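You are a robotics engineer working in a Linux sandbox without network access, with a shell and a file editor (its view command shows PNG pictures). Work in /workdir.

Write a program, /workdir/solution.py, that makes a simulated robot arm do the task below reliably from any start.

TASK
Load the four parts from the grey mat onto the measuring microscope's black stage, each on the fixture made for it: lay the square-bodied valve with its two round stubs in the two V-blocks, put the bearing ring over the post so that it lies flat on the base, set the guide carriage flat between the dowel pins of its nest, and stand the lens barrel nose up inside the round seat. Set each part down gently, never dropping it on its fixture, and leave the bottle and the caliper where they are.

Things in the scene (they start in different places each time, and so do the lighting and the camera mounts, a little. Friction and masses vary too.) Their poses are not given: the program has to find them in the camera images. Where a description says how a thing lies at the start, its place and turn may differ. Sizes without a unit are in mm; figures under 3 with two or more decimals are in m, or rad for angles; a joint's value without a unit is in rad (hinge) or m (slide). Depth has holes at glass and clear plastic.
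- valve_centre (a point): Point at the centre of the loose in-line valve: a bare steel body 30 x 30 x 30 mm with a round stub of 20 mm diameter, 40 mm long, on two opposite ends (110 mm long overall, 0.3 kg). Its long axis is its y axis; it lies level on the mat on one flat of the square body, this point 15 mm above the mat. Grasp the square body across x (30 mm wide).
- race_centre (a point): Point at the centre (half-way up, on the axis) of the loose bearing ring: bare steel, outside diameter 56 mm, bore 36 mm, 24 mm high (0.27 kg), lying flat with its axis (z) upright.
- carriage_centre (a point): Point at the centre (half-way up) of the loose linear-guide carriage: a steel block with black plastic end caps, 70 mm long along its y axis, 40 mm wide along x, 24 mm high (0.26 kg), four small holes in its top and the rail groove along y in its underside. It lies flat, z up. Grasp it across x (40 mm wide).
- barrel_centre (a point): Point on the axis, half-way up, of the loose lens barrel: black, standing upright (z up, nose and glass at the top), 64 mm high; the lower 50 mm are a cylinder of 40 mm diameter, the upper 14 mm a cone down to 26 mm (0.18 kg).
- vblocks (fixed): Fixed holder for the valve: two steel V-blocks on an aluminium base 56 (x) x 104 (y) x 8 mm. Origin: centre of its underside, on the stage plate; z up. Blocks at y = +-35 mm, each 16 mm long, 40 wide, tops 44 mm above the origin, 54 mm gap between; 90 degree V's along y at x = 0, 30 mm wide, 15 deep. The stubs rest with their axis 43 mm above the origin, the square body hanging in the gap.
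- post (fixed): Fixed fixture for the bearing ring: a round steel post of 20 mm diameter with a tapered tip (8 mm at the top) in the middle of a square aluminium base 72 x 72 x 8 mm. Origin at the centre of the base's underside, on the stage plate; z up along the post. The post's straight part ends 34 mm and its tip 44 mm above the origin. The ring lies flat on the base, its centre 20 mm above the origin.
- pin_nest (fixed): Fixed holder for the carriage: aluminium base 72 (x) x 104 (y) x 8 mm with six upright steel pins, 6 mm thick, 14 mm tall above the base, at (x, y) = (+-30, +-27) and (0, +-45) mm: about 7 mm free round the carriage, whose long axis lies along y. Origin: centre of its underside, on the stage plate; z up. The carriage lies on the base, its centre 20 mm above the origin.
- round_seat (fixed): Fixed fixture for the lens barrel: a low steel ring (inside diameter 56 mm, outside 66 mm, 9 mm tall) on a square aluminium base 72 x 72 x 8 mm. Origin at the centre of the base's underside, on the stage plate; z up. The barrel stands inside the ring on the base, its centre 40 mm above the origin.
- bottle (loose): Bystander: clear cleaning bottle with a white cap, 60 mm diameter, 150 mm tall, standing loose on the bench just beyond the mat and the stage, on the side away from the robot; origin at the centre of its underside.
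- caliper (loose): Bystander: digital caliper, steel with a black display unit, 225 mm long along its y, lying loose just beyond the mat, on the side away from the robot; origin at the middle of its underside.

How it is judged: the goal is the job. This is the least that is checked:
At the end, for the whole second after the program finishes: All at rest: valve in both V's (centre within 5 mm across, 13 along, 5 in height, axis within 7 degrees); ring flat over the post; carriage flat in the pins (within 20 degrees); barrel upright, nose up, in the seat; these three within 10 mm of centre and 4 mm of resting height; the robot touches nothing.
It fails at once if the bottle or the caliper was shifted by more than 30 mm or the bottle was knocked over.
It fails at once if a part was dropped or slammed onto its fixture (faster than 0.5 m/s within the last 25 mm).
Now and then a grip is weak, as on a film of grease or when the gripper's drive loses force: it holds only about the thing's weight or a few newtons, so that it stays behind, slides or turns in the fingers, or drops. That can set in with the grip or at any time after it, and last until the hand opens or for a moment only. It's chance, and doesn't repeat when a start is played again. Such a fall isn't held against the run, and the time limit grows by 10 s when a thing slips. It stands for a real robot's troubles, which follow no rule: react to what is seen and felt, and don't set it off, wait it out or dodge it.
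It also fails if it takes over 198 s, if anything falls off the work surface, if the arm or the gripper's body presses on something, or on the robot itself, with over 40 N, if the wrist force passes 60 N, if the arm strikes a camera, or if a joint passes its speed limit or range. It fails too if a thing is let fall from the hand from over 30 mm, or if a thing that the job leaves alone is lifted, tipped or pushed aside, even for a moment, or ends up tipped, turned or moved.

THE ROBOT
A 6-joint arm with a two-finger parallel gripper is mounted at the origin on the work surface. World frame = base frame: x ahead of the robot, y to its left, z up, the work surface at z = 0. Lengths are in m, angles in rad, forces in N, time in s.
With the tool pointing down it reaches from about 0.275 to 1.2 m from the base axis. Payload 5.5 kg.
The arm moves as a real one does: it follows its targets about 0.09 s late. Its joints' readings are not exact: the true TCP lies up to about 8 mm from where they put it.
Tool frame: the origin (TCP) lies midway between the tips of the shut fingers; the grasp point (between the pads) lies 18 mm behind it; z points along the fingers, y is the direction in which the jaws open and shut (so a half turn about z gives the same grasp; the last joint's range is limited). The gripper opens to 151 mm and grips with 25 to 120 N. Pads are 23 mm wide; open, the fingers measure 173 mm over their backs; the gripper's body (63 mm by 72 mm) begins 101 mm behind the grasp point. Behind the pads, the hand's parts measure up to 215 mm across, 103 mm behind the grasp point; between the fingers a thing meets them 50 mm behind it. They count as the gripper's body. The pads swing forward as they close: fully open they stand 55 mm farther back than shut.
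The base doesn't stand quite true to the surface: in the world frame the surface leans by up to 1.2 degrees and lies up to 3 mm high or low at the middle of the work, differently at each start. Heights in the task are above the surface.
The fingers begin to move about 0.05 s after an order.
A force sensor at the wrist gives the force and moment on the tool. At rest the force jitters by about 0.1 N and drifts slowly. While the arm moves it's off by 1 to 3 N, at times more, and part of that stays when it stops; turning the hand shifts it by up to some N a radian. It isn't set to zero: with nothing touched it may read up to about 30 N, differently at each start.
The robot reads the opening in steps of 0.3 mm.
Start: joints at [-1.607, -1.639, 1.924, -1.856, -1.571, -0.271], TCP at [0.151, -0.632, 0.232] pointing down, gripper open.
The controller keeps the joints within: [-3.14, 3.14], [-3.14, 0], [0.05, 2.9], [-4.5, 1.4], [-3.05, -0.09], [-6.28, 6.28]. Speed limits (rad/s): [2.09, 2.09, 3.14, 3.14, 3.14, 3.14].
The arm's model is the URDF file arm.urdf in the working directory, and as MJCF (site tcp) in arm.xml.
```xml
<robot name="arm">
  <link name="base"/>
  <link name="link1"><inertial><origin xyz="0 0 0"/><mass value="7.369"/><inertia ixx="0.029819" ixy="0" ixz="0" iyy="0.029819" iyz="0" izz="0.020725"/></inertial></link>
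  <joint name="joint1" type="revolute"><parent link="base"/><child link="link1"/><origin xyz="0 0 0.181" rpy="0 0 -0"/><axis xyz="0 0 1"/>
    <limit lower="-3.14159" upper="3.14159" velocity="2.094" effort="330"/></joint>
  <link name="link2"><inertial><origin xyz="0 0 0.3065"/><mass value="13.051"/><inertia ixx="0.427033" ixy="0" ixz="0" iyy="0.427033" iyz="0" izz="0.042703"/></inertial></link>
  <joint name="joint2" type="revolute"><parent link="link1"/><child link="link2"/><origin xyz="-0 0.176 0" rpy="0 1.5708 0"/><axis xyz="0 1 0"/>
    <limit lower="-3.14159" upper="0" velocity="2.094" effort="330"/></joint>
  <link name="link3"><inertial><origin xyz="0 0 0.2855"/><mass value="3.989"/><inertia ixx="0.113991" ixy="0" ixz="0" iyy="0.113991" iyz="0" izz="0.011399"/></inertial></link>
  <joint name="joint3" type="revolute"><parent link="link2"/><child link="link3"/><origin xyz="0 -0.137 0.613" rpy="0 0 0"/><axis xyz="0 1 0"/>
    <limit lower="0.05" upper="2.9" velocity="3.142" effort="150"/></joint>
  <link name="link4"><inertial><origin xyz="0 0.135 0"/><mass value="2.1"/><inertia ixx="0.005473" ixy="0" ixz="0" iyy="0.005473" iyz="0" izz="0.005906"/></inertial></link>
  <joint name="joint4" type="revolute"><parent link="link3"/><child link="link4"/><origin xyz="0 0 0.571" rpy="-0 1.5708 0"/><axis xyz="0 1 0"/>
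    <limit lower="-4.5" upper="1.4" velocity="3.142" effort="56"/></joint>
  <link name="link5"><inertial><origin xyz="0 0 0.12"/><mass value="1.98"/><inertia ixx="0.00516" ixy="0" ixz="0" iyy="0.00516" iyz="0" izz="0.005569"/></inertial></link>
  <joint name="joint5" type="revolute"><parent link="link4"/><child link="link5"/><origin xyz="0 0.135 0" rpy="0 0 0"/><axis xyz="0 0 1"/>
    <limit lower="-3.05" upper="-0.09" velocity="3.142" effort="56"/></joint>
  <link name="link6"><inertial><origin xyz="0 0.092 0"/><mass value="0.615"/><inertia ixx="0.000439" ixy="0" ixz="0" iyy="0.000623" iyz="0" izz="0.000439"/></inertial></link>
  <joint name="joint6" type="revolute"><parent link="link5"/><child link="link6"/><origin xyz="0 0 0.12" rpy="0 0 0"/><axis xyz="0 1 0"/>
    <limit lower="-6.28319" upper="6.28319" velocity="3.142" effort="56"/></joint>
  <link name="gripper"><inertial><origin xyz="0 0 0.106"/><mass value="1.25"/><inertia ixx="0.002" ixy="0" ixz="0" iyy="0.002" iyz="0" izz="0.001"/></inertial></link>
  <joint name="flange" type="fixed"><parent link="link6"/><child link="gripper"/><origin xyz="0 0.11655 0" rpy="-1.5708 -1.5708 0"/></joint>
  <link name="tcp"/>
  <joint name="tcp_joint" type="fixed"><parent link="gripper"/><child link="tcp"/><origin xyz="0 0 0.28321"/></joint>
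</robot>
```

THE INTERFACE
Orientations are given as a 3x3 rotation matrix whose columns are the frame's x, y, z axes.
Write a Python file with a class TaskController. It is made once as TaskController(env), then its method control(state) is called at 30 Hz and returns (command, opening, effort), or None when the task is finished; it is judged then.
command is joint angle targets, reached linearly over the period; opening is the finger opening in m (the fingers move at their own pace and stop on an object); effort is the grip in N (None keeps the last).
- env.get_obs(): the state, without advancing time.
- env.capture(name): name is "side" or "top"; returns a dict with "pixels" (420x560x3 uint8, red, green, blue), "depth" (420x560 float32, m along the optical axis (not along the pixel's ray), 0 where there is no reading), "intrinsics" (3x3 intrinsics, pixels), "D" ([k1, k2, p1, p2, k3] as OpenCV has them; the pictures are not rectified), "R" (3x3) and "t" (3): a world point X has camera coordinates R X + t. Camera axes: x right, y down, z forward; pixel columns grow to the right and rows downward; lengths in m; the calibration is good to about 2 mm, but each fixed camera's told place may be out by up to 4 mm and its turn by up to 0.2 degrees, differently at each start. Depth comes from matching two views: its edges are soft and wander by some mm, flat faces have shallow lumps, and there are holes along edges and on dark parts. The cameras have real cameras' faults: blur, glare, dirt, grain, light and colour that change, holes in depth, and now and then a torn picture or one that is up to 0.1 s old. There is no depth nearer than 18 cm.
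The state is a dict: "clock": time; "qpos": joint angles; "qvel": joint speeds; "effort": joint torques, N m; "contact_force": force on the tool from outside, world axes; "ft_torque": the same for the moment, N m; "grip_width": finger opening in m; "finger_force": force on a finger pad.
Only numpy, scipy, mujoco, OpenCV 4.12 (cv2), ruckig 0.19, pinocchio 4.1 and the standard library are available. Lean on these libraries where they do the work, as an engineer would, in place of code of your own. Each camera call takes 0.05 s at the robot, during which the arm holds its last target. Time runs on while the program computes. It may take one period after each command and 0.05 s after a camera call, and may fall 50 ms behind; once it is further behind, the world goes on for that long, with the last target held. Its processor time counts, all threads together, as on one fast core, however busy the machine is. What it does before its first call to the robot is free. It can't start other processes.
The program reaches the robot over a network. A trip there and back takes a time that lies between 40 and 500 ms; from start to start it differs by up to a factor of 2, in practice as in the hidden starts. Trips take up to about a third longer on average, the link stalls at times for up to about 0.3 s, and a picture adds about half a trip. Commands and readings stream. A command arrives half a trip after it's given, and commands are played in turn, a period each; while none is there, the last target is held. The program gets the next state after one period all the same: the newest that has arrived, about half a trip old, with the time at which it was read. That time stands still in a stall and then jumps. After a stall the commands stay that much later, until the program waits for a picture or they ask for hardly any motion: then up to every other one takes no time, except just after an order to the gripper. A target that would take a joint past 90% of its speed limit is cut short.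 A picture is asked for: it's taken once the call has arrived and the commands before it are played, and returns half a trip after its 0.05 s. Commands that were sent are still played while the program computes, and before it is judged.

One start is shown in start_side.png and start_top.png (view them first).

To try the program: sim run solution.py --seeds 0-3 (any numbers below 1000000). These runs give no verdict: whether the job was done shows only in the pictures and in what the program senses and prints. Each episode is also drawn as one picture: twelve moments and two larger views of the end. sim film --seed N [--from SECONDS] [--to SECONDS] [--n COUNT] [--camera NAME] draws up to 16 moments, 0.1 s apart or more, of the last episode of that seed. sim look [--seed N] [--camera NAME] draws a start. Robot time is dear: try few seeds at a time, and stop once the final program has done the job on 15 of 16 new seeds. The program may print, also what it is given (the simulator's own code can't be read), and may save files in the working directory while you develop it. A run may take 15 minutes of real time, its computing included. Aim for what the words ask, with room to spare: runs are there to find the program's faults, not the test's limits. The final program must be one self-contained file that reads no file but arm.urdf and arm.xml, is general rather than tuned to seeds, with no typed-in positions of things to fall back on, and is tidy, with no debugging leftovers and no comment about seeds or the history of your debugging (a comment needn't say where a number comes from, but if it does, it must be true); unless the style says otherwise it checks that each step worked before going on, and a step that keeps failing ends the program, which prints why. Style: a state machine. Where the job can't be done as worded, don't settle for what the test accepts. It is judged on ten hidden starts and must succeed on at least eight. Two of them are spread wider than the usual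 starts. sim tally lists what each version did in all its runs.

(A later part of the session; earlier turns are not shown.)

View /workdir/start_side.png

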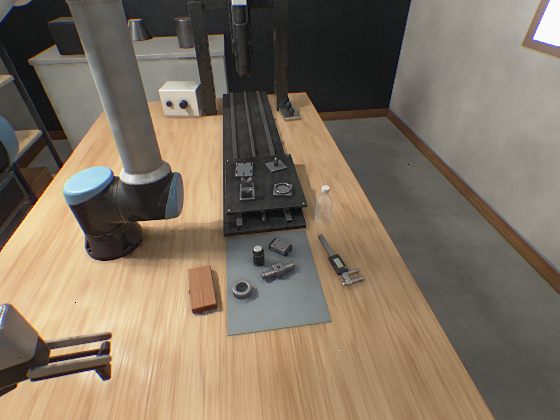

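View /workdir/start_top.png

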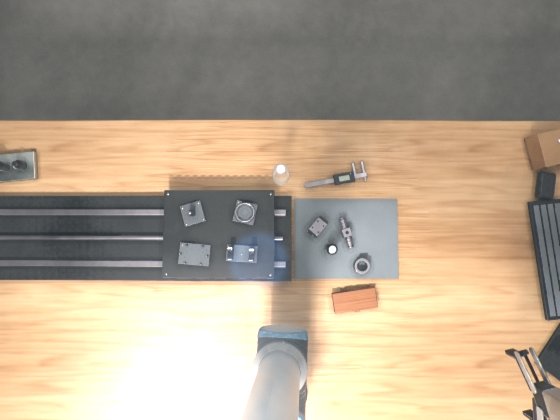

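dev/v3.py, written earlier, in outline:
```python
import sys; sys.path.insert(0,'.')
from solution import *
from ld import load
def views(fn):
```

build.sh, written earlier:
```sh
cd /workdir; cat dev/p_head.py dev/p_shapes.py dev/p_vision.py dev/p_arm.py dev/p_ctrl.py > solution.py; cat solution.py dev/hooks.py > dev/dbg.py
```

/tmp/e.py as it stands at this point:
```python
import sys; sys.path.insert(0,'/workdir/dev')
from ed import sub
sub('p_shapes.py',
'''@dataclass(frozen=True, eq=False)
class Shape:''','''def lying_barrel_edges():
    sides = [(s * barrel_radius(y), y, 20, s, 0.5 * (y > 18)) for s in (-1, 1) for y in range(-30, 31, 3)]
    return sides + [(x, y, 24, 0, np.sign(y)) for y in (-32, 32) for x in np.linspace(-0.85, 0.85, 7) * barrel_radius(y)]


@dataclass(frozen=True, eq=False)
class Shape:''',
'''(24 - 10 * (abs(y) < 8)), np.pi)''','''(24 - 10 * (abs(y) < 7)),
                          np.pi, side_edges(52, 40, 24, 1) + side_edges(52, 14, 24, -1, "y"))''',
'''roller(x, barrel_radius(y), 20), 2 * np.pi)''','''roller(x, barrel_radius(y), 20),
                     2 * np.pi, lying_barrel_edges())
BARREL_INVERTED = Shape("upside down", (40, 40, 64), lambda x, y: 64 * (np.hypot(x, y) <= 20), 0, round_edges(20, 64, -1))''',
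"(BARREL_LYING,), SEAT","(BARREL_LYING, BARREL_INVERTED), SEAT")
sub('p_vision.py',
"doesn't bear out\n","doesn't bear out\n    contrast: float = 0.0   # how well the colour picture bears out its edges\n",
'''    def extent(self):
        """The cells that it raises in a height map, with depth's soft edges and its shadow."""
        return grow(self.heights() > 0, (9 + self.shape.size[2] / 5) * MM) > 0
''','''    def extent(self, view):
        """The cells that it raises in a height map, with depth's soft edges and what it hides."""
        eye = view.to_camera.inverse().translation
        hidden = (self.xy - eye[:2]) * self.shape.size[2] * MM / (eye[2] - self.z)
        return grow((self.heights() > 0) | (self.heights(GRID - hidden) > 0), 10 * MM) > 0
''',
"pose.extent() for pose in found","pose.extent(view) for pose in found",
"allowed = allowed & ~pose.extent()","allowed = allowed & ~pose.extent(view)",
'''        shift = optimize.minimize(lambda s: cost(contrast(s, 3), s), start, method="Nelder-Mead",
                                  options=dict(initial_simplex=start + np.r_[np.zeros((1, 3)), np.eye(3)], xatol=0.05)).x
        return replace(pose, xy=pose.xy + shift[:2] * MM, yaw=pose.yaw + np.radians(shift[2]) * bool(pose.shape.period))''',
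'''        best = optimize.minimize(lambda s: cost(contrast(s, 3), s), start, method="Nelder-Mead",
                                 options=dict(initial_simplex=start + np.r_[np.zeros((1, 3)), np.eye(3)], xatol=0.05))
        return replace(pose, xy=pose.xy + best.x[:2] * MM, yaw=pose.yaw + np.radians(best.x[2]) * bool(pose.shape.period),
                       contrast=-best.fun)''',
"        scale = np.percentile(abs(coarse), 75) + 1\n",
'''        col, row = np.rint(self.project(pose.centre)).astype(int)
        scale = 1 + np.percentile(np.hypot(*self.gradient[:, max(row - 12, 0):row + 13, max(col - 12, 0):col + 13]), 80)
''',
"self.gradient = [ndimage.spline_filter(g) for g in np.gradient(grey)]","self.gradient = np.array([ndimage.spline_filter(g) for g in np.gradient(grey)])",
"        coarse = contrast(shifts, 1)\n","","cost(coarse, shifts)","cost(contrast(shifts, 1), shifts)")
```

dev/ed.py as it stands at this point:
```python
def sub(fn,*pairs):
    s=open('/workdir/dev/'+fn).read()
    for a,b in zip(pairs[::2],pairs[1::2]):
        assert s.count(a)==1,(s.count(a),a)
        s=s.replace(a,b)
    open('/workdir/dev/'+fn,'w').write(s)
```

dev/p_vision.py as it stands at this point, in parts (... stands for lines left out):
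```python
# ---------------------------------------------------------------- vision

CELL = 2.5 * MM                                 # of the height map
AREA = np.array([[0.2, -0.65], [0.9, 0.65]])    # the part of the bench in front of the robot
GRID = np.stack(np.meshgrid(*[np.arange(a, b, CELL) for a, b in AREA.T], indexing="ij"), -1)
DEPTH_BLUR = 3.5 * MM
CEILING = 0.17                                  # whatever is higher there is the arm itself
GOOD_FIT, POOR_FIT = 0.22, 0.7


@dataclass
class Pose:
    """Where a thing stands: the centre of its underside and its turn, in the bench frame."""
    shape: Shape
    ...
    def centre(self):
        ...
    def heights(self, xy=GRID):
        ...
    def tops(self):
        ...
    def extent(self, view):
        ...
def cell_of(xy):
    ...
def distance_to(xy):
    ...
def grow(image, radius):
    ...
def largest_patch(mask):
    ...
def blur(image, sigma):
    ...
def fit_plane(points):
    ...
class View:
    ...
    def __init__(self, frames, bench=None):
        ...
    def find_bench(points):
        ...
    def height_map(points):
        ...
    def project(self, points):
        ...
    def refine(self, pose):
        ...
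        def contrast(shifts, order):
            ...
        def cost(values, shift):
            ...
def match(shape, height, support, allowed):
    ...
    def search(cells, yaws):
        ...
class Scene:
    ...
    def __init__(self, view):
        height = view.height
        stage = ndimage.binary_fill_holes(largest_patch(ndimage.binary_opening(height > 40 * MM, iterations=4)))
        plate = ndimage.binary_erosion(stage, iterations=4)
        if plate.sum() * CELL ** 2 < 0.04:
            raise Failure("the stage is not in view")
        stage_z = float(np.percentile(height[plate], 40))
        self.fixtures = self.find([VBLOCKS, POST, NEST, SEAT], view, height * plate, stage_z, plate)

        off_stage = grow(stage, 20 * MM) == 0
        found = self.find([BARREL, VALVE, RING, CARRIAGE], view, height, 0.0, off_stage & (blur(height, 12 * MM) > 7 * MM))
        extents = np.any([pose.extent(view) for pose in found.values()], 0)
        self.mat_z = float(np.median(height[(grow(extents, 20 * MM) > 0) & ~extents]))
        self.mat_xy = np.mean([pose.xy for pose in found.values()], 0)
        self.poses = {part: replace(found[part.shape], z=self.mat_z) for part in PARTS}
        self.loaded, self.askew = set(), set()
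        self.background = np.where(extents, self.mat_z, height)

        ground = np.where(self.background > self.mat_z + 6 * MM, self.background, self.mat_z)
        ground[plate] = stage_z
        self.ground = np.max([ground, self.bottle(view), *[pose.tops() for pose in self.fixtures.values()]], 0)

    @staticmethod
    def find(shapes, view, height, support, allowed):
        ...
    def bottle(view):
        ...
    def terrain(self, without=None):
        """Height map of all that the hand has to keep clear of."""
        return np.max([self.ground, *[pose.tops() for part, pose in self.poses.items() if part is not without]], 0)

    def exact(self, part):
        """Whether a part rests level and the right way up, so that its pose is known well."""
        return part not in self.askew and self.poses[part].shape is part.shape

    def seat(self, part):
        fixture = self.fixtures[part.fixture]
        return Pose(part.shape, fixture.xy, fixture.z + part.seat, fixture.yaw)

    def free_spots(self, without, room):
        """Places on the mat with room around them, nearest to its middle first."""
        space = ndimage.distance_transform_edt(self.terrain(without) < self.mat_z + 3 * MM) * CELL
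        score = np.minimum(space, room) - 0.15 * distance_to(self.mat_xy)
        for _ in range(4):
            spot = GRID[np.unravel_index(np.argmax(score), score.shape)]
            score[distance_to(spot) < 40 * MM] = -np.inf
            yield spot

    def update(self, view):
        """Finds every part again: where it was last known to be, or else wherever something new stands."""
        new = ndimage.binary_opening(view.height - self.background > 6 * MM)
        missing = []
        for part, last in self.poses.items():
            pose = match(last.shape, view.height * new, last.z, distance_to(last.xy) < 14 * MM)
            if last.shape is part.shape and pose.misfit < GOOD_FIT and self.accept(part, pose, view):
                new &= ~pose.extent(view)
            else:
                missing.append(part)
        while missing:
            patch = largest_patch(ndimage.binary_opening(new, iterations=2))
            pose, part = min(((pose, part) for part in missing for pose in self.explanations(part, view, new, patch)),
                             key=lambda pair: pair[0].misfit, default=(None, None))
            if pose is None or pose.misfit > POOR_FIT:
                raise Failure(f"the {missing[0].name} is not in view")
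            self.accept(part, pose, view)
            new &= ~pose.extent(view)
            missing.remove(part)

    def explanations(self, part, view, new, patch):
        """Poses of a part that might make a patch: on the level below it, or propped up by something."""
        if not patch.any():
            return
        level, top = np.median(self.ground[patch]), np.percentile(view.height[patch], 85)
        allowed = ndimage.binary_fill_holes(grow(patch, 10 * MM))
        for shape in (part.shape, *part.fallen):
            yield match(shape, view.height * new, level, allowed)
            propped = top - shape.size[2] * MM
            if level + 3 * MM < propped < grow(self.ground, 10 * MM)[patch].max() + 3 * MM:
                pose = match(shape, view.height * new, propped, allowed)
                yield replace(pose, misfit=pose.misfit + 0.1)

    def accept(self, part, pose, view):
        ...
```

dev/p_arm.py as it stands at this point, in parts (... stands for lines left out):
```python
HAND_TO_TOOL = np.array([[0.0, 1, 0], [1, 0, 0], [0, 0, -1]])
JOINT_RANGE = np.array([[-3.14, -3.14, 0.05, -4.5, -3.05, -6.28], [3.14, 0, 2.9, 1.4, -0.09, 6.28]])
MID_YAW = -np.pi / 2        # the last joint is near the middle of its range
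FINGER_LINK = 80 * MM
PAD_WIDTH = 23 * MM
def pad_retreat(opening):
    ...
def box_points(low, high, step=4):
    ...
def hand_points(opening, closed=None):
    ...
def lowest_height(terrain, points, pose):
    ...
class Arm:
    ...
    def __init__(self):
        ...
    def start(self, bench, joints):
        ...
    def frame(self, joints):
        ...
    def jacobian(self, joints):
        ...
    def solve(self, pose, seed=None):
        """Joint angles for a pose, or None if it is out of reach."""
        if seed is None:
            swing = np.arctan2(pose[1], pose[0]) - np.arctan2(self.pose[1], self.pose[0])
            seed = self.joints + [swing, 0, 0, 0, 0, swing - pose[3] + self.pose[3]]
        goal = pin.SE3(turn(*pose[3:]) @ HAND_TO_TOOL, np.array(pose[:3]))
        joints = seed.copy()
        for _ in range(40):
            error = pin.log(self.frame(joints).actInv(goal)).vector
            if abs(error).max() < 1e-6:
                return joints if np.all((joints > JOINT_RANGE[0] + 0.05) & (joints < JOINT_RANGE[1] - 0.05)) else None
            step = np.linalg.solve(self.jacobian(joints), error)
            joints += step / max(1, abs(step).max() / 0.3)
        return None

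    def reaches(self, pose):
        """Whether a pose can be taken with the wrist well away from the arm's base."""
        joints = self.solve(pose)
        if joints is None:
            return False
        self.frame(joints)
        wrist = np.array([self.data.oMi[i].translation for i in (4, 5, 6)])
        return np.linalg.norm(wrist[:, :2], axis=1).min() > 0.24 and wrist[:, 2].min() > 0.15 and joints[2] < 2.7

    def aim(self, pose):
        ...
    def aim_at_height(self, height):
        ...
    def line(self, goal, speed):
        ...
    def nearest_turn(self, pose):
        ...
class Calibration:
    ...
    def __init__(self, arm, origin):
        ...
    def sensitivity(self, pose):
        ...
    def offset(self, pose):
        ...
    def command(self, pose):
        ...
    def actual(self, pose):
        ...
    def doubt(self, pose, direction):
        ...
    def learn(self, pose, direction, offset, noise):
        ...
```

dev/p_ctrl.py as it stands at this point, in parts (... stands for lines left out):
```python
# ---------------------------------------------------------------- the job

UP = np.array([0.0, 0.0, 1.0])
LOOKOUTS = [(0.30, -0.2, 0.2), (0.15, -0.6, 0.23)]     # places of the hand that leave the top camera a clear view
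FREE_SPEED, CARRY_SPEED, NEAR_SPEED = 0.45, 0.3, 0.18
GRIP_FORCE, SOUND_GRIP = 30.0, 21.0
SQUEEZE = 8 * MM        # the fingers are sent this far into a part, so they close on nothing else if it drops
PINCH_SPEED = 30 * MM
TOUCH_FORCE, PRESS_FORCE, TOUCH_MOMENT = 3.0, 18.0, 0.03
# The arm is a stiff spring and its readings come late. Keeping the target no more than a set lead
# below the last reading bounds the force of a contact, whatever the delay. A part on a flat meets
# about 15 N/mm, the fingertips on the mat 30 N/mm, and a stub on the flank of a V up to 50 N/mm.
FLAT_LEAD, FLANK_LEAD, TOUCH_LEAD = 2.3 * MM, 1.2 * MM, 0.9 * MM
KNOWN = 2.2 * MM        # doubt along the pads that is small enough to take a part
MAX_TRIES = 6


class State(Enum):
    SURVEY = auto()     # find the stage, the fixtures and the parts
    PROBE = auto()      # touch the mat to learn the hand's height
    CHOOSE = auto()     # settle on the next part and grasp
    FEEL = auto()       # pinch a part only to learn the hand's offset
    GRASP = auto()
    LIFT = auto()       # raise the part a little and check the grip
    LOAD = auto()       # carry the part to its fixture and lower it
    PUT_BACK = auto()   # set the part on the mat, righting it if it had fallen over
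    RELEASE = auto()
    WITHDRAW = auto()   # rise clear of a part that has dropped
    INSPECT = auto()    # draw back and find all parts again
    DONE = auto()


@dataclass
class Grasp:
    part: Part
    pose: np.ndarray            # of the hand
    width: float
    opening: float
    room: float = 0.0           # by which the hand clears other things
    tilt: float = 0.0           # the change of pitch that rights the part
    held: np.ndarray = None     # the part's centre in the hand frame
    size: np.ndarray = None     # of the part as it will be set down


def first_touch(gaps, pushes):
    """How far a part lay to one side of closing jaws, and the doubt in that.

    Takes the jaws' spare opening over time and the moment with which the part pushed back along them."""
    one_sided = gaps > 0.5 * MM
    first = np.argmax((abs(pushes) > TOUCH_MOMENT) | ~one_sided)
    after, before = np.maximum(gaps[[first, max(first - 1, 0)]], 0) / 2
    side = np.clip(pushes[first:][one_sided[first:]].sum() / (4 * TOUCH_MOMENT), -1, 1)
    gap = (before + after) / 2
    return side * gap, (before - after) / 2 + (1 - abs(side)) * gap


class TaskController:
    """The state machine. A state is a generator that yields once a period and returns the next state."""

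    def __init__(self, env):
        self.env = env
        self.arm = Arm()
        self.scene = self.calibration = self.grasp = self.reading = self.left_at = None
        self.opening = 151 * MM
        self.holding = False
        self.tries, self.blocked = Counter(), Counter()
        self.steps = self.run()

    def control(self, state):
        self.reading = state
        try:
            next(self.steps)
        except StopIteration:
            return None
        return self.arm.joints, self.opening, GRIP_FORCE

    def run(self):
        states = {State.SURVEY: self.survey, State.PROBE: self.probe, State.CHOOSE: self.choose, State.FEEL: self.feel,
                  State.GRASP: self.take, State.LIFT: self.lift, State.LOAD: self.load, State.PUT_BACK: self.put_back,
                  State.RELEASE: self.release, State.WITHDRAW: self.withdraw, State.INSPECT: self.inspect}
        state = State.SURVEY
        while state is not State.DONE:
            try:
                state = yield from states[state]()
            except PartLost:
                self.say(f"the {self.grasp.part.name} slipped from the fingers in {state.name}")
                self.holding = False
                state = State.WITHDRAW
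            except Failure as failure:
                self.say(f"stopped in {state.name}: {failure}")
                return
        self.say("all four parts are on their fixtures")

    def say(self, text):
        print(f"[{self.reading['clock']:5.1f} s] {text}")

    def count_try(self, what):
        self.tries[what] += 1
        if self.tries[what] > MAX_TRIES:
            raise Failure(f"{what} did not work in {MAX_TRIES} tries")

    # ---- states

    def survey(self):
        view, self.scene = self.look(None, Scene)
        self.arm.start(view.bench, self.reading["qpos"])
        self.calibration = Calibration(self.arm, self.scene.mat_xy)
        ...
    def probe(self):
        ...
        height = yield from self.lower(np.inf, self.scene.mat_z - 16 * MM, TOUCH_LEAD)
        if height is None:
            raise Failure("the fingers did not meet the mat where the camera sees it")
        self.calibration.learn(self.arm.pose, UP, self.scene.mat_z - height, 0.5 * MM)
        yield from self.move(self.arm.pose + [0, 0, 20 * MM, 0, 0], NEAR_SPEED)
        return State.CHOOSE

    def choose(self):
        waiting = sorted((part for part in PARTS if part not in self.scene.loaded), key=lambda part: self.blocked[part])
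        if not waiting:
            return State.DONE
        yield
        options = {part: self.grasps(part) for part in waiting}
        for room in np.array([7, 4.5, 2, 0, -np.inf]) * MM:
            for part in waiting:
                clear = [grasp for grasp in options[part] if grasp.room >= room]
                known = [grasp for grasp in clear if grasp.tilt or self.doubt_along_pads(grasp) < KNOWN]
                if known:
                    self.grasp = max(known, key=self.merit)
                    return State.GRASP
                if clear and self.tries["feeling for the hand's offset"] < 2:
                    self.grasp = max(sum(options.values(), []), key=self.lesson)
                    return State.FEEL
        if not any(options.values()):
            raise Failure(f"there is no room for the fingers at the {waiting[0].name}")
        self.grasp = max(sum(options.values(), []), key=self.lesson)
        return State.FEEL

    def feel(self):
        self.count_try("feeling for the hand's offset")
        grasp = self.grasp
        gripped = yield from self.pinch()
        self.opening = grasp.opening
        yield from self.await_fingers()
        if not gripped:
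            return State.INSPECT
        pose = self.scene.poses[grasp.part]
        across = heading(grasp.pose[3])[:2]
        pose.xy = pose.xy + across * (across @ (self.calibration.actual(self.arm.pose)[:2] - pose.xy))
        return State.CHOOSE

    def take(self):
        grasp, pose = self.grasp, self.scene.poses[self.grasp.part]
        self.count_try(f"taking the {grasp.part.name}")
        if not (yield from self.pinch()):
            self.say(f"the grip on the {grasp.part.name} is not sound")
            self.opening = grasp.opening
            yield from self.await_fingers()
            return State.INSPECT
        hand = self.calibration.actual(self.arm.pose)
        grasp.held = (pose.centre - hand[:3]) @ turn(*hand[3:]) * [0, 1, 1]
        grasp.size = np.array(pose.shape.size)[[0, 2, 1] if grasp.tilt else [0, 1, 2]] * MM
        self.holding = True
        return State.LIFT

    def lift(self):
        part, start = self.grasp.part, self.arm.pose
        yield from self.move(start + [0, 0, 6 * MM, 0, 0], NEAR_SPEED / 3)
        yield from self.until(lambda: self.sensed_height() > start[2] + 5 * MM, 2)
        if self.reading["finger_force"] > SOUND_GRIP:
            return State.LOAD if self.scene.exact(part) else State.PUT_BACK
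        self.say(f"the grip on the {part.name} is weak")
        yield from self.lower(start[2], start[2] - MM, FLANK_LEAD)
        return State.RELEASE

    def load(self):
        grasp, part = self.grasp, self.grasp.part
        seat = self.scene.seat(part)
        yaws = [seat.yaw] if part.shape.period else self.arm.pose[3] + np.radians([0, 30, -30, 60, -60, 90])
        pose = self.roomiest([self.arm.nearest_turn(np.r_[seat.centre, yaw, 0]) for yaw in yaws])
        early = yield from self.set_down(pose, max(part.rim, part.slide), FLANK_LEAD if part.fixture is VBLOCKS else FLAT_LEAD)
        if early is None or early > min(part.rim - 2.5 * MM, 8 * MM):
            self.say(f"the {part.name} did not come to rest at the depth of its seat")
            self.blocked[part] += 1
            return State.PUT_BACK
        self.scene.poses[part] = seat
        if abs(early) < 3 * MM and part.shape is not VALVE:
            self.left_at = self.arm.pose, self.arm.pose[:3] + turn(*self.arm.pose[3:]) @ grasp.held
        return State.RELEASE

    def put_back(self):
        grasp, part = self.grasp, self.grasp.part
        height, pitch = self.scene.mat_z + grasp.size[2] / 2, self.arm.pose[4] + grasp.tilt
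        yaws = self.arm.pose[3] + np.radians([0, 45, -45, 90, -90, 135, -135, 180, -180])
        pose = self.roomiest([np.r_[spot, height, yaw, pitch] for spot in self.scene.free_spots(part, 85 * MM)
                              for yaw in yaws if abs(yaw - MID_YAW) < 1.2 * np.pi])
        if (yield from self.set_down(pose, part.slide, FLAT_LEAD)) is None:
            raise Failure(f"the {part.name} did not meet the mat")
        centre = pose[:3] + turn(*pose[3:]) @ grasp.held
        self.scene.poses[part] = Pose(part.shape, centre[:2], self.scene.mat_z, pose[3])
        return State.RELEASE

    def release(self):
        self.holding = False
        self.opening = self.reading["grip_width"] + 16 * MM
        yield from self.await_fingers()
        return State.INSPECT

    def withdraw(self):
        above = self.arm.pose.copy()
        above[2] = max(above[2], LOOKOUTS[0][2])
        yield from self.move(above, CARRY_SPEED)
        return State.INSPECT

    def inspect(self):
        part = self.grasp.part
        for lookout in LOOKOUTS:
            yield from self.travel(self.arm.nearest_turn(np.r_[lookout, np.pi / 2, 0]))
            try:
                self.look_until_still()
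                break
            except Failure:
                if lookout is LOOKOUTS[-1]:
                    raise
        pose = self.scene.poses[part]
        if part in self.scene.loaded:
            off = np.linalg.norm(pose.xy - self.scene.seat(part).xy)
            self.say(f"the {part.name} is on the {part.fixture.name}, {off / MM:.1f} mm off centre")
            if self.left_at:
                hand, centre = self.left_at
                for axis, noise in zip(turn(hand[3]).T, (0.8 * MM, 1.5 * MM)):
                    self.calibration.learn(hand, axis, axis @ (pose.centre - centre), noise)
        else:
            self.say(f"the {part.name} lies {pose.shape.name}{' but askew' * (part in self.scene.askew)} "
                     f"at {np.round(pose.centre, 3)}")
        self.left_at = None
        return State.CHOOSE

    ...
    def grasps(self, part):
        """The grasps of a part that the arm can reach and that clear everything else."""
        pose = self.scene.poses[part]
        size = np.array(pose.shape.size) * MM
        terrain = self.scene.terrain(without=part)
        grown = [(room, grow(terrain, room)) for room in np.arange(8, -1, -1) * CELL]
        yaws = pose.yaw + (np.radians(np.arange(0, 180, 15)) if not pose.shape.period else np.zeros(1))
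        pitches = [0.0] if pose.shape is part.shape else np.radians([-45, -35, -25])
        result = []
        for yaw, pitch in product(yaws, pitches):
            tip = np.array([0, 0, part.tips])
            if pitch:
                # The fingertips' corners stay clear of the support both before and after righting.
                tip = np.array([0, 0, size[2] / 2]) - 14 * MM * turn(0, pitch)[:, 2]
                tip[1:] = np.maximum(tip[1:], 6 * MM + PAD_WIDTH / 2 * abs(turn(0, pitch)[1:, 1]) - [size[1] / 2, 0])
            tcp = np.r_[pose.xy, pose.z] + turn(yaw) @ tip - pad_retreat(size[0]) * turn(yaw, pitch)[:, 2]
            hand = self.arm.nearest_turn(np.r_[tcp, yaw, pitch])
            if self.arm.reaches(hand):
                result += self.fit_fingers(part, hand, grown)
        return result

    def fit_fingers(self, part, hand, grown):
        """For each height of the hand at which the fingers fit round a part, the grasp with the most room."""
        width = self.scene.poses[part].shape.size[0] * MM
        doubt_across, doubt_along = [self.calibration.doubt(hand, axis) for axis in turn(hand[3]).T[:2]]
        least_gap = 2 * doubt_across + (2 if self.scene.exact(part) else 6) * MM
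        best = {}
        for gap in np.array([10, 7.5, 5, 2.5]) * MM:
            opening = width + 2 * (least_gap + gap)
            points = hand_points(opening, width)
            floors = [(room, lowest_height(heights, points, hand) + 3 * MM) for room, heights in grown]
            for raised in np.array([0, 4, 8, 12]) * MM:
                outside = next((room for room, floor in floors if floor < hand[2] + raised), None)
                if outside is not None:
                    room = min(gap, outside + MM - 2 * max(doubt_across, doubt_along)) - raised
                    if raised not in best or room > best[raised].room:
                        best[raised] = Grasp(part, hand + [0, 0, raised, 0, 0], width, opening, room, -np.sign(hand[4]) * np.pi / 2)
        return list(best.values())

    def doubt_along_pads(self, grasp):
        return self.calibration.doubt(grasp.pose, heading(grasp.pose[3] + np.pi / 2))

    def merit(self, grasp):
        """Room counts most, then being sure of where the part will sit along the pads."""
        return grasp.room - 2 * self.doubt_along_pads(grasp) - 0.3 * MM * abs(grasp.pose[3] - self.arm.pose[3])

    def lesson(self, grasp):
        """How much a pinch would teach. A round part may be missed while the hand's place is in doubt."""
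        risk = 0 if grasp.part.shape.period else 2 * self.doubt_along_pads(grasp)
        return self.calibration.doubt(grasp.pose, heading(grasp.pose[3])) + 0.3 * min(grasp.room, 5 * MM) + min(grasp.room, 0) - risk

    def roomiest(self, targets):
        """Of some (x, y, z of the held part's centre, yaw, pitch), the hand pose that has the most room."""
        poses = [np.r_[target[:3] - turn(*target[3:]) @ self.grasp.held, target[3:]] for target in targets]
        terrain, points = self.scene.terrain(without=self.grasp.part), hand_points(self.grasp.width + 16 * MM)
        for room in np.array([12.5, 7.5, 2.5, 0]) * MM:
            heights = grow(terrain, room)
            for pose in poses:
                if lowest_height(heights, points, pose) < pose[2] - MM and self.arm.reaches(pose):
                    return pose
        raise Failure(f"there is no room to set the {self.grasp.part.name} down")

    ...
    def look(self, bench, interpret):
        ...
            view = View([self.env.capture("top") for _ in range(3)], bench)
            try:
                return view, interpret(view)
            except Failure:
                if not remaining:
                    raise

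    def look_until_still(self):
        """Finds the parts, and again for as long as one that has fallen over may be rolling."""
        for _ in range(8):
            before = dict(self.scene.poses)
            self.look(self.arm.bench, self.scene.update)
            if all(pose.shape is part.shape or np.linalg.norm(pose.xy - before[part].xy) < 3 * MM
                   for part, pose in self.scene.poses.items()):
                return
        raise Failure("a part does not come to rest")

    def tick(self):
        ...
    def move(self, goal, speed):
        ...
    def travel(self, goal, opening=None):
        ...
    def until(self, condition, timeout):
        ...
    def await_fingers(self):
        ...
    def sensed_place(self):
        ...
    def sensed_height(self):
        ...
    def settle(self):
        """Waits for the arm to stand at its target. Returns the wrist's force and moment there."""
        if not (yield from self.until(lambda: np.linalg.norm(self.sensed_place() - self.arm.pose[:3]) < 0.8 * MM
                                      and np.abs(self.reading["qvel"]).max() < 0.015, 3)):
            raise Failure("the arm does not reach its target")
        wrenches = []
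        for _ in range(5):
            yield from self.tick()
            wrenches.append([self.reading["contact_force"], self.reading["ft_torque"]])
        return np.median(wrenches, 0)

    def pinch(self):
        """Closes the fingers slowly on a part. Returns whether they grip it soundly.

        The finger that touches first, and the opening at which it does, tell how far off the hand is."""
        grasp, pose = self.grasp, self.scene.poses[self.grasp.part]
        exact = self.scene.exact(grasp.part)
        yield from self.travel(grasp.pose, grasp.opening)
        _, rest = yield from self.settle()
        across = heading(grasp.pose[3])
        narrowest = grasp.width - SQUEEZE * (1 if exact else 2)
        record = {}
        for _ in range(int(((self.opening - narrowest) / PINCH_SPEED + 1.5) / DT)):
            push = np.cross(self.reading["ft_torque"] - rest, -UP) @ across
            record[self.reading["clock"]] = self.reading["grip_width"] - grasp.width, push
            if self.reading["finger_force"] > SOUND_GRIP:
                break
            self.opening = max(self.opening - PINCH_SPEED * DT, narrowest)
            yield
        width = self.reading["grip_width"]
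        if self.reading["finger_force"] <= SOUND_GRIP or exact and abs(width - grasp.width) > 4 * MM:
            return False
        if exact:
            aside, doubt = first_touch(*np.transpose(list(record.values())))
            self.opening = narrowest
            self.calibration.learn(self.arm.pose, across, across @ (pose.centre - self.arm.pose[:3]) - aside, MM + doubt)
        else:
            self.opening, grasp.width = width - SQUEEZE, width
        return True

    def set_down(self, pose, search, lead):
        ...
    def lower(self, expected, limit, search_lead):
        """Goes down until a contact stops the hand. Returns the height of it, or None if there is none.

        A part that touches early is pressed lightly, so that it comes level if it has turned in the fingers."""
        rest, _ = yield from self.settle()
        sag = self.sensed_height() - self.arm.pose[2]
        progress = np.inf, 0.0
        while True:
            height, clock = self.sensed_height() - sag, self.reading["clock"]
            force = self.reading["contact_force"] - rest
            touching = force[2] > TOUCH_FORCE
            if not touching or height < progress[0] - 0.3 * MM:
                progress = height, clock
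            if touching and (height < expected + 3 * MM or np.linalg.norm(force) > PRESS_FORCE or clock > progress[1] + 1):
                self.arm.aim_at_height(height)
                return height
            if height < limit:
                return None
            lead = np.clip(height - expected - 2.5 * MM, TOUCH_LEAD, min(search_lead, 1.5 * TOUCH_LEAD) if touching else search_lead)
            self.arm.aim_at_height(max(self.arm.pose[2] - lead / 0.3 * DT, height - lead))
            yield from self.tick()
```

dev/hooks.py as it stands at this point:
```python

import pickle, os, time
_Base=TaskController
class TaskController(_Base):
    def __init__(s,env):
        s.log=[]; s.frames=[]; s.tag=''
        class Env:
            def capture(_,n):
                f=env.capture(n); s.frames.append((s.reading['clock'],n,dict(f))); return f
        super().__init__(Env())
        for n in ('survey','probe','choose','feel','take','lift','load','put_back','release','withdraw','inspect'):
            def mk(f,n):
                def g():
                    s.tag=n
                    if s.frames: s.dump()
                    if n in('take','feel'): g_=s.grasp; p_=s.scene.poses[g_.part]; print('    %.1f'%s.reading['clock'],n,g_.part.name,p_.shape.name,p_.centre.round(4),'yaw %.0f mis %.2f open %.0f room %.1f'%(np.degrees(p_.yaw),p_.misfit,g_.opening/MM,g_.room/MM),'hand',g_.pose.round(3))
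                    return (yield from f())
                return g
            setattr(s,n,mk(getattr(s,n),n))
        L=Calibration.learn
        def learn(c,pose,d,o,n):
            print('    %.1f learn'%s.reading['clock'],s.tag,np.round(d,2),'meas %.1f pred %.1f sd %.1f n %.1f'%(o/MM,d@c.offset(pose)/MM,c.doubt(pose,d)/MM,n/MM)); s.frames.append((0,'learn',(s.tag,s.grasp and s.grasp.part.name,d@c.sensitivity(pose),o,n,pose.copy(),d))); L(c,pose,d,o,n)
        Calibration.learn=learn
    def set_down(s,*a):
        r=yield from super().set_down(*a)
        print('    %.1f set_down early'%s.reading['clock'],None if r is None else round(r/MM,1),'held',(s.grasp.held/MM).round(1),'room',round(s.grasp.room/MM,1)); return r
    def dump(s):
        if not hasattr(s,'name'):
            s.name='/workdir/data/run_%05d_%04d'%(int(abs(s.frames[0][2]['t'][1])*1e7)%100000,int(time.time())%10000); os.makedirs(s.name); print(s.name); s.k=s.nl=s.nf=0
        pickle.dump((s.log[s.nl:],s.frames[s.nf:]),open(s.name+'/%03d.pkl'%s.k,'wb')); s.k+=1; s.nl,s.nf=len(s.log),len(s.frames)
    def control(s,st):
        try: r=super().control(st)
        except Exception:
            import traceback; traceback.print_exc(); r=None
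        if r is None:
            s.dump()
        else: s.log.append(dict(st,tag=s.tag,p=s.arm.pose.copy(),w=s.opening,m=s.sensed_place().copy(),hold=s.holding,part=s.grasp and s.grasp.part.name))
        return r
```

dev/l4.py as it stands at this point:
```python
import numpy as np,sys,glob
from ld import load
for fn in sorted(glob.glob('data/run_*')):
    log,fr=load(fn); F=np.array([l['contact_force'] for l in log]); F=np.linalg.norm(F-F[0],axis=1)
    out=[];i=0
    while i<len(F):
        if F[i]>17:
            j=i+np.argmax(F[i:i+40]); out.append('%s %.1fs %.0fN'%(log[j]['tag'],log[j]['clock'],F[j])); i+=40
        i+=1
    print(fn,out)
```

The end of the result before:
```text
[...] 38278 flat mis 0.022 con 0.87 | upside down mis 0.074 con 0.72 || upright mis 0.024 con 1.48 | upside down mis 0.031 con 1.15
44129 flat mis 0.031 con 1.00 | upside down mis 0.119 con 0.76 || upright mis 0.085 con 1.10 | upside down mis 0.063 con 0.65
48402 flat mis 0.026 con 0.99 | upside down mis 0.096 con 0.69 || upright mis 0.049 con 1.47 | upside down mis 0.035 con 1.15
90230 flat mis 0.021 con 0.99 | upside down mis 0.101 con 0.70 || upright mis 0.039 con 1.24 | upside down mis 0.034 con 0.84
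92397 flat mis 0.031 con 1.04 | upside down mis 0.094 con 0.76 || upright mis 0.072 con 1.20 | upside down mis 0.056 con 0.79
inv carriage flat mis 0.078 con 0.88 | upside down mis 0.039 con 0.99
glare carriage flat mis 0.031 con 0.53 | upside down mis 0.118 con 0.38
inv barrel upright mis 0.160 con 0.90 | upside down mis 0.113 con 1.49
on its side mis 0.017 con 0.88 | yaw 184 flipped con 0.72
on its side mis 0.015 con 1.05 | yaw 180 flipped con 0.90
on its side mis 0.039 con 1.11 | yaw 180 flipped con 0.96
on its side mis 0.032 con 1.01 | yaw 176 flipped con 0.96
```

```bash
cd /workdir; cat > /tmp/e.py <<'E'
import sys; sys.path.insert(0,'/workdir/dev')
from ed import sub
def span(fn,a,b,new):
    s=open('/workdir/dev/'+fn).read(); i=s.index(a); j=s.index(b,i); open('/workdir/dev/'+fn,'w').write(s[:i]+new+s[j:])
span('p_vision.py',"    def update(self, view):","    def explanations",'''    def update(self, view, disturbed):
        """Finds every part again: where it was last known to be, or else wherever something new stands."""
        new = ndimage.binary_opening(view.height - self.background > 6 * MM)
        missing = []
        for part, last in self.poses.items():
            pose = match(last.shape, view.height * new, last.z, distance_to(last.xy) < 14 * MM)
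            if part is not disturbed and last.shape is part.shape and pose.misfit < GOOD_FIT and self.accept(part, pose, view):
                new &= ~pose.extent(view)
            else:
                missing.append(part)
        while missing:
            patch = largest_patch(ndimage.binary_opening(new, iterations=2))
            poses = {part: list(self.explanations(part, view, new, patch)) for part in missing}
            part = min(missing, key=lambda part: min((pose.misfit for pose in poses[part]), default=np.inf))
            if not any(pose.misfit < POOR_FIT for pose in poses[part]):
                raise Failure(f"the {part.name} is not in view")
            pose = self.likeliest(part, poses[part], view)
            self.accept(part, pose, view)
            new &= ~pose.extent(view)
            missing.remove(part)

    @staticmethod
    def likeliest(part, poses, view):
        """The best of some poses. Colour has a say between those that depth can hardly tell apart."""
        best = min(poses, key=lambda pose: pose.misfit)
        alike = [pose for pose in poses if pose.z == best.z and pose.shape.size[2] == best.shape.size[2]]
        if best.shape.period > np.pi:
            alike.append(replace(best, yaw=best.yaw + np.pi, misfit=best.misfit + 0.01))
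        return min(alike, key=lambda pose: pose.misfit - 0.25 * view.refine(pose).contrast - 0.04 * (pose.shape is part.shape))

''')
sub('p_vision.py',"GOOD_FIT, POOR_FIT = 0.22, 0.7","GOOD_FIT, POOR_FIT = 0.25, 0.7",
'''for pose in self.fixtures.values()]], 0)
''','''for pose in self.fixtures.values()]], 0)
        self.link_floor = grow(self.ground, LINK_RADIUS) + LINK_RADIUS
''',
"GOOD_FIT, POOR","LINK_RADIUS = 0.07                              # of the arm's links, with a margin\nGOOD_FIT, POOR",
"    def seat(self, part):",'''    def strays(self):
        """Parts that lie on or by a fixture without being loaded."""
        return [part for part in PARTS if part not in self.loaded
                and any(np.linalg.norm(self.poses[part].xy - fixture.xy) < 0.11 for fixture in self.fixtures.values())]

    def seat(self, part):''')
span('p_arm.py',"    def reaches(","    def aim(",'''    def reaches(self, pose, floor):
        """Whether a pose can be taken with the links above a height map and the wrist away from the base."""
        joints = self.solve(pose)
        if joints is None:
            return False
        self.frame(joints)
        corners = np.array([self.data.oMi[i].translation for i in (3, 4, 5, 6)])
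        links = np.linspace(corners[:-1], corners[1:], 12).reshape(-1, 3)
        return (joints[2] < 2.7 and np.linalg.norm(corners[1:, :2], axis=1).min() > 0.24
                and np.all(links[:, 2] > np.maximum(floor[cell_of(links[:, :2])], 0.15)))

''')
span('p_ctrl.py',"    def choose(self):","    def feel(self):",'''    def choose(self):
        waiting = sorted((part for part in PARTS if part not in self.scene.loaded), key=lambda part: self.refusals[part])
        if not waiting:
            return State.DONE
        yield
        options = {part: self.grasps(part) for part in waiting}
        waiting = [part for part in self.scene.strays() if options[part]] or waiting
        for room, part in product(np.array([7, 4.5, 2, 0, -np.inf]) * MM, waiting):
            clear = [grasp for grasp in options[part] if grasp.room >= room]
            if clear:
                break
        else:
            raise Failure(f"there is no room for the fingers at the {waiting[0].name}")
        known = [grasp for grasp in clear if self.doubt_along_pads(grasp) < KNOWN]
        if known or not self.scene.exact(part) or self.feels == MAX_FEELS:
            self.grasp = max(known or clear, key=self.merit)
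            return State.GRASP
        self.grasp = max((grasp for part in options if self.scene.exact(part) for grasp in options[part]), key=self.lesson)
        return State.FEEL

''')
span('p_ctrl.py',"    def count_try","    # ---- states","")
span('p_ctrl.py',"    def feel(self):","    def withdraw(self):",'''    def feel(self):
        self.feels += 1
        if not (yield from self.pinch()):
            return State.RELEASE
        self.opening = self.grasp.opening
        yield from self.await_fingers()
        pose, across = self.scene.poses[self.grasp.part], heading(self.grasp.pose[3])[:2]
        pose.xy = pose.xy + across * (across @ (self.calibration.actual(self.arm.pose)[:2] - pose.xy))
        return State.CHOOSE

    def take(self):
        grasp, pose = self.grasp, self.scene.poses[self.grasp.part]
        if self.tries[grasp.part] == MAX_TRIES:
            raise Failure(f"the {grasp.part.name} is not loaded after {MAX_TRIES} tries")
        self.tries[grasp.part] += 1
        if not (yield from self.pinch()):
            return State.RELEASE
        hand = self.calibration.actual(self.arm.pose)
        grasp.held = (pose.centre - hand[:3]) @ turn(*hand[3:]) * [0, 1, 1]
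        self.holding = True
        return State.LIFT

    def lift(self):
        part, start = self.grasp.part, self.arm.pose
        yield from self.move(start + [0, 0, 6 * MM, 0, 0], NEAR_SPEED / 3)
        yield from self.until(lambda: self.sensed_height() > start[2] + 5 * MM, 2)
        if self.reading["finger_force"] > SOUND_GRIP:
            return State.LOAD if self.scene.exact(part) else State.PUT_BACK
        self.say(f"the grip on the {part.name} is weak")
        yield from self.lower(start[2], start[2] - MM, FLANK_LEAD)
        return State.RELEASE

    def load(self):
        grasp, part = self.grasp, self.grasp.part
        seat = self.scene.seat(part)
        yaws = [seat.yaw] if part.shape.period else self.arm.pose[3] + np.radians([0, 30, -30, 60, -60, 90])
        pose = self.roomiest([self.arm.nearest_turn(np.r_[seat.centre, yaw, 0]) for yaw in yaws])
        if pose is None or any(np.linalg.norm(self.scene.poses[other].xy - seat.xy) < 0.09
                               for other in self.scene.strays() if other is not part):
            self.say(f"the {part.fixture.name} is not free")
            return State.PUT_BACK
        early = yield from self.set_down(pose, max(part.rim, part.slide), FLANK_LEAD if part.fixture is VBLOCKS else FLAT_LEAD)
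        if early is None or early > min(part.rim - 2.5 * MM, 8 * MM):
            self.say(f"the {part.name} did not come to rest at the depth of its seat")
            self.refusals[part] += 1
            return State.PUT_BACK
        self.scene.poses[part] = seat
        if abs(early) < 3 * MM:
            self.left_at = self.arm.pose
        return State.RELEASE

    def put_back(self):
        grasp, part = self.grasp, self.grasp.part
        shape = self.scene.poses[part].shape
        height = self.scene.mat_z + shape.size[1 if grasp.tilt else 2] * MM / 2
        yaws = self.arm.pose[3] + np.radians([0, 45, -45, 90, -90, 135, -135, 180, -180])
        pose = self.roomiest([np.r_[spot, height, yaw, self.arm.pose[4] + grasp.tilt]
                              for spot in self.scene.free_spots(part, 85 * MM)
                              for yaw in yaws if abs(yaw - MID_YAW) < 1.2 * np.pi])
        if pose is None:
            raise Failure(f"there is no room on the mat for the {part.name}")
        if (yield from self.set_down(pose, part.slide, FLAT_LEAD)) is None:
            raise Failure(f"the {part.name} did not meet the mat")
        if grasp.tilt:
            self.top_side[part] = heading(pose[3] + grasp.tilt) * (shape is CARRIAGE_INVERTED)
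        self.scene.poses[part] = Pose(part.shape, (pose[:3] + turn(*pose[3:]) @ grasp.held)[:2], self.scene.mat_z, pose[3])
        return State.RELEASE

    def release(self):
        self.holding = False
        self.opening = self.grasp.opening if self.grasp.held is None else self.grasp.width + RELEASE_GAP
        yield from self.await_fingers()
        return State.WITHDRAW if self.left_at is None else State.INSPECT

''')
span('p_ctrl.py',"            if self.left_at:","        else:\n            self.say(f\"the {part.name} lies",'''            if self.left_at is not None and part.fixture is not VBLOCKS:    # the V's move the valve when it is let go
                hand = turn(self.left_at[3])
                offset = pose.centre - self.left_at[:3] - hand @ self.grasp.held
                for axis, noise in zip(hand.T, (0.8 * MM, 1.5 * MM)):
                    self.calibration.learn(self.left_at, axis, axis @ offset, noise)
''')
span('p_ctrl.py',"        yaws = pose.yaw + (np.radians","    def fit_fingers",'''        fallen = pose.shape is not part.shape
        yaws = pose.yaw + np.arange(0, (2 if fallen else 1) * np.pi - 0.01, pose.shape.period or np.radians(15))
        if pose.shape is CARRIAGE_ON_SIDE:
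            yaws = [yaw for yaw in yaws if heading(yaw + np.pi / 2) @ self.top_side.get(part, np.zeros(3)) >= 0]
        result = []
        for yaw, pitch in product(yaws, np.radians([-45, -35, -25, 0] if fallen else [0])):
            tip = np.array([0, 0, part.tips])
            if fallen:
                # The fingertips' corners stay clear of the support both before and after righting.
                tip = np.array([0, 0, size[2] / 2]) - 14 * MM * turn(0, pitch)[:, 2]
                tip[1:] = np.maximum(tip[1:], 6 * MM + PAD_WIDTH / 2 * abs(turn(0, pitch)[1:, 1]) - [size[1] / 2, 0])
            tcp = np.r_[pose.xy, pose.z] + turn(yaw) @ tip - pad_retreat(size[0]) * turn(yaw, pitch)[:, 2]
            hand = self.arm.nearest_turn(np.r_[tcp, yaw, pitch])
            if self.arm.reaches(hand, self.scene.link_floor):
                result += self.fit_fingers(part, hand, grown)
        # A fallen part is taken from straight above only if it has to be moved before it can be righted.
        return [grasp for grasp in result if grasp.tilt and grasp.room > 0] or result

''')
span('p_ctrl.py',"    def merit(","    def lesson",'''    def merit(self, grasp):
        """Room counts most; then being sure of the part's place along the pads, a small turn and an even tilt."""
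        return (grasp.room - 2 * self.doubt_along_pads(grasp)
                - 0.3 * MM * abs(grasp.pose[3] - self.arm.pose[3]) + 4 * MM * abs(grasp.pose[4]))

''')
sub('p_ctrl.py',
"self.tries, self.blocked = Counter(), Counter()","self.feels, self.tries, self.refusals = 0, Counter(), Counter()\n        self.top_side = {}",
"MAX_TRIES = 6","MAX_FEELS, MAX_TRIES = 4, 7",
"PINCH_SPEED = 30","RELEASE_GAP = 16 * MM\nPINCH_SPEED = 30",
"hand_points(self.grasp.width + 16 * MM)","hand_points(self.grasp.width + RELEASE_GAP)",
'''and self.arm.reaches(pose):
                    return pose
        raise Failure(f"there is no room to set the {self.grasp.part.name} down")
''','''and self.arm.reaches(pose, self.scene.link_floor):
                    return pose
        return None
''',
"the hand pose that has the most room.","the hand pose with the most room, if any has.",
"    size: np.ndarray = None     # of the part as it will be set down\n","",
"self.look(self.arm.bench, self.scene.update)","self.look(self.arm.bench, lambda view: self.scene.update(view, disturbed))",
"    def look_until_still(self):","    def look_until_still(self, disturbed):",
"self.look_until_still()","self.look_until_still(part if self.left_at is None else None)",
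"# rise clear of a part that has dropped","# rise clear of a part whose pose is in doubt",
'''Returns the wrist's force and moment there."""''','''Returns the wrist's force and moment, or None if it is held up."""''',
'''            raise Failure("the arm does not reach its target")''','''            return None''',
'''        _, rest = yield from self.settle()
''','''        rest = yield from self.settle()
        if rest is None:
            self.say(f"the fingers do not get round the {grasp.part.name}")
            return False
''',
'self.reading["ft_torque"] - rest,','self.reading["ft_torque"] - rest[1],',
'''abs(width - grasp.width) > 4 * MM:
''','''abs(width - grasp.width) > 4 * MM:
            self.say(f"the grip on the {grasp.part.name} is not sound")
''',
'''        rest, _ = yield from self.settle()
''','''        rest = yield from self.settle()
        if rest is None:
            self.arm.aim_at_height(self.sensed_height())
            return self.arm.pose[2]
''',
'self.reading["contact_force"] - rest\n','self.reading["contact_force"] - rest[0]\n')
sub('hooks.py',"        Calibration.learn=learn\n","""        Calibration.learn=learn
        A=Scene.accept
        def accept(sc,part,pose,view):
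            model=blur(pose.heights(),DEPTH_BLUR); rise=np.mean((view.height-pose.z-model)[model>.75*model.max()]); was=part in sc.loaded
            r=A(sc,part,pose,view)
            if (part in sc.loaded)!=was or not r or abs(rise)>.003: print('    accept',part.name,pose.shape.name,r,'z %.1f mis %.2f rise %.1f shift %.1f'%(pose.z/MM,pose.misfit,rise/MM,np.linalg.norm(sc.poses[part].xy-pose.xy)/MM),'off',((sc.poses[part].xy-sc.seat(part).xy)@turn(sc.seat(part).yaw)[:2,:2]/MM).round(1),'dyaw %.1f'%np.degrees(wrap(sc.poses[part].yaw-sc.seat(part).yaw,np.pi)))
            return r
        Scene.accept=accept
""")
E
python3 /tmp/e.py; sh dev/build.sh
cat > dev/t_upd.py <<'E'
from v3 import *
import glob
for fn in sorted(glob.glob('data/run_*')):
    V=list(views(fn)); sc=Scene(V[0][1]); print(fn)
    for k,(t,v) in enumerate(V[1:]):
        try: sc.update(v,PARTS[k%4]); print('  %3d'%t,' | '.join('%s %s%s%s %.2f'%(p.name[:4],q.shape.name,' ASKEW'*(p in sc.askew),' L'*(p in sc.loaded),q.misfit) for p,q in sc.poses.items()))
        except Failure as e: print('  ',t,e)
E
python3 dev/t_upd.py
```

```text
data/run_01717_0510
   32 ring flat ASKEW 0.27 | valv level 0.03 | barr upright 0.05 | carr flat 0.04
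   53 ring flat ASKEW 0.26 | valv level L 0.18 | barr upright 0.05 | carr flat 0.04
data/run_08166.pkl
   38 ring flat 0.06 | valv level 0.03 | barr on its side 0.04 | carr flat 0.02
   48 ring flat 0.08 | valv level 0.03 | barr on its side 0.06 | carr flat 0.11
   71 ring flat L 0.08 | valv level 0.03 | barr on its side 0.03 | carr flat 0.03
   94 ring flat L 0.09 | valv level ASKEW 0.55 | barr upright ASKEW 0.17 | carr flat 0.02
  103 ring on edge ASKEW 0.20 | valv level ASKEW 0.60 | barr upright ASKEW 0.16 | carr flat 0.03
   119.925 the valve is not in view
   141.975 the valve is not in view
   161.4333 the valve is not in view
data/run_09066.pkl
   36 ring flat 0.09 | valv level 0.03 | barr upright 0.12 | carr flat 0.03
   54 ring flat 0.07 | valv level 0.03 | barr upright 0.11 | carr on its side 0.08
   80 ring flat L 0.13 | valv level 0.03 | barr upright 0.13 | carr on its side 0.07
  105 ring flat L 0.08 | valv level ASKEW 0.48 | barr upright 0.12 | carr on end ASKEW 0.18
   129.45 the valve is not in view
   144.9417 the valve is not in view
   154.7333 the valve is not in view
   175.125 the valve is not in view
data/run_18122.pkl
   44 ring flat L 0.13 | valv level 0.04 | barr upright 0.04 | carr flat 0.03
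   63 ring flat L 0.13 | valv level L 0.17 | barr upright 0.05 | carr flat 0.02
   83 ring flat L 0.12 | valv level L 0.07 | barr upright L 0.06 | carr flat 0.02
  102 ring flat L 0.18 | valv level L 0.07 | barr upright L 0.07 | carr flat L 0.02
data/run_18352_0577
   40 ring flat L 0.08 | valv level 0.06 | barr upright 0.08 | carr flat 0.04
   55.5417 the barrel is not in view
   55.5417 the barrel is not in view
   55.5417 the barrel is not in view
   61.3417 the barrel is not in view
   61.3417 the barrel is not in view
   61.3417 the barrel is not in view
data/run_18395.pkl
   42 ring flat 0.08 | valv level 0.04 | barr on its side 0.02 | carr flat 0.04
   60 ring flat 0.07 | valv level 0.03 | barr on its side 0.02 | carr on its side 0.04
   60 ring flat 0.07 | valv level 0.03 | barr on its side 0.02 | carr on its side 0.03
   60 ring flat 0.06 | valv level 0.03 | barr on its side 0.02 | carr on its side 0.04
   60 ring flat 0.06 | valv level 0.03 | barr on its side 0.02 | carr on its side 0.04
   78 ring flat 0.19 | valv level 0.03 | barr on its side 0.02 | carr on its side 0.03
data/run_26874.pkl
   38 ring flat L 0.11 | valv level 0.05 | barr upright 0.08 | carr flat 0.03
   54 ring flat L 0.18 | valv level L 0.17 | barr upright 0.09 | carr flat 0.02
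   84 ring flat L 0.15 | valv level L 0.07 | barr upright 0.06 | carr flat 0.02
  100 ring flat L 0.12 | valv level L 0.08 | barr upright 0.05 | carr flat L 0.03
  118 ring flat L 0.13 | valv level L 0.07 | barr upright L 0.06 | carr flat L 0.02
data/run_27273.pkl
   46 ring flat 0.07 | valv level 0.04 | barr on its side 0.02 | carr flat 0.03
   46 ring flat 0.07 | valv level 0.04 | barr on its side 0.02 | carr flat 0.03
   66 ring flat 0.08 | valv level 0.03 | barr on its side 0.02 | carr on its side 0.06
   66 ring flat 0.08 | valv level 0.03 | barr on its side 0.02 | carr on its side 0.05
   87 ring on edge 0.04 | valv level 0.03 | barr on its side 0.02 | carr on its side 0.05
   87 ring on edge 0.04 | valv level 0.03 | barr on its side 0.02 | carr on its side 0.05
  107 ring on edge 0.04 | valv level 0.04 | barr on its side 0.02 | carr flat 0.02
  129 ring on edge 0.04 | valv level 0.03 | barr upside down 0.11 | carr flat 0.03
data/run_38278.pkl
   37 ring flat L 0.06 | valv level 0.06 | barr upright 0.02 | carr flat 0.04
   53 ring flat L 0.06 | valv level L 0.17 | barr upright 0.03 | carr flat 0.03
   70 ring flat L 0.11 | valv level L 0.06 | barr upright L 0.06 | carr flat 0.03
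   78 ring flat L 0.07 | valv level L 0.07 | barr upright L 0.08 | carr flat 0.02
   97 ring flat L 0.05 | valv level L 0.07 | barr upright L 0.08 | carr flat L 0.02
data/run_44129_0404
   39 ring flat 0.11 | valv level 0.05 | barr upright 0.10 | carr on its side 0.06
   39 ring flat 0.06 | valv level 0.04 | barr upright 0.06 | carr on its side 0.08
   57 ring flat 0.09 | valv level 0.06 | barr upright 0.08 | carr upside down 0.05
   76 ring flat 0.10 | valv level 0.04 | barr on its side 0.03 | carr upside down 0.06
data/run_48402.pkl
   45 ring flat L 0.11 | valv level 0.03 | barr upright 0.05 | carr flat 0.03
   63 ring flat L 0.11 | valv level L 0.16 | barr upright 0.04 | carr flat 0.02
   82 ring flat L 0.12 | valv level L 0.06 | barr upright L 0.02 | carr flat 0.02
  103 ring flat L 0.10 | valv level L 0.05 | barr upright L 0.03 | carr flat L 0.03
data/run_90230.pkl
   45 ring flat L 0.10 | valv level 0.04 | barr upright 0.04 | carr flat 0.02
   64 ring flat L 0.13 | valv level L 0.17 | barr upright 0.05 | carr flat 0.03
   85 ring flat L 0.12 | valv level L 0.09 | barr upright L 0.05 | carr flat 0.02
  105 ring flat L 0.10 | valv level L 0.07 | barr upright L 0.05 | carr flat L 0.03
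data/run_92397.pkl
   46 ring flat L 0.09 | valv level 0.04 | barr upright 0.07 | carr flat 0.04
   65 ring flat L 0.07 | valv level L 0.17 | barr upright 0.06 | carr flat 0.03
   86 ring flat L 0.09 | valv level L 0.07 | barr upright L 0.06 | carr flat 0.03
  104 ring flat L 0.08 | valv level L 0.06 | barr upright L 0.05 | carr flat L 0.02
```

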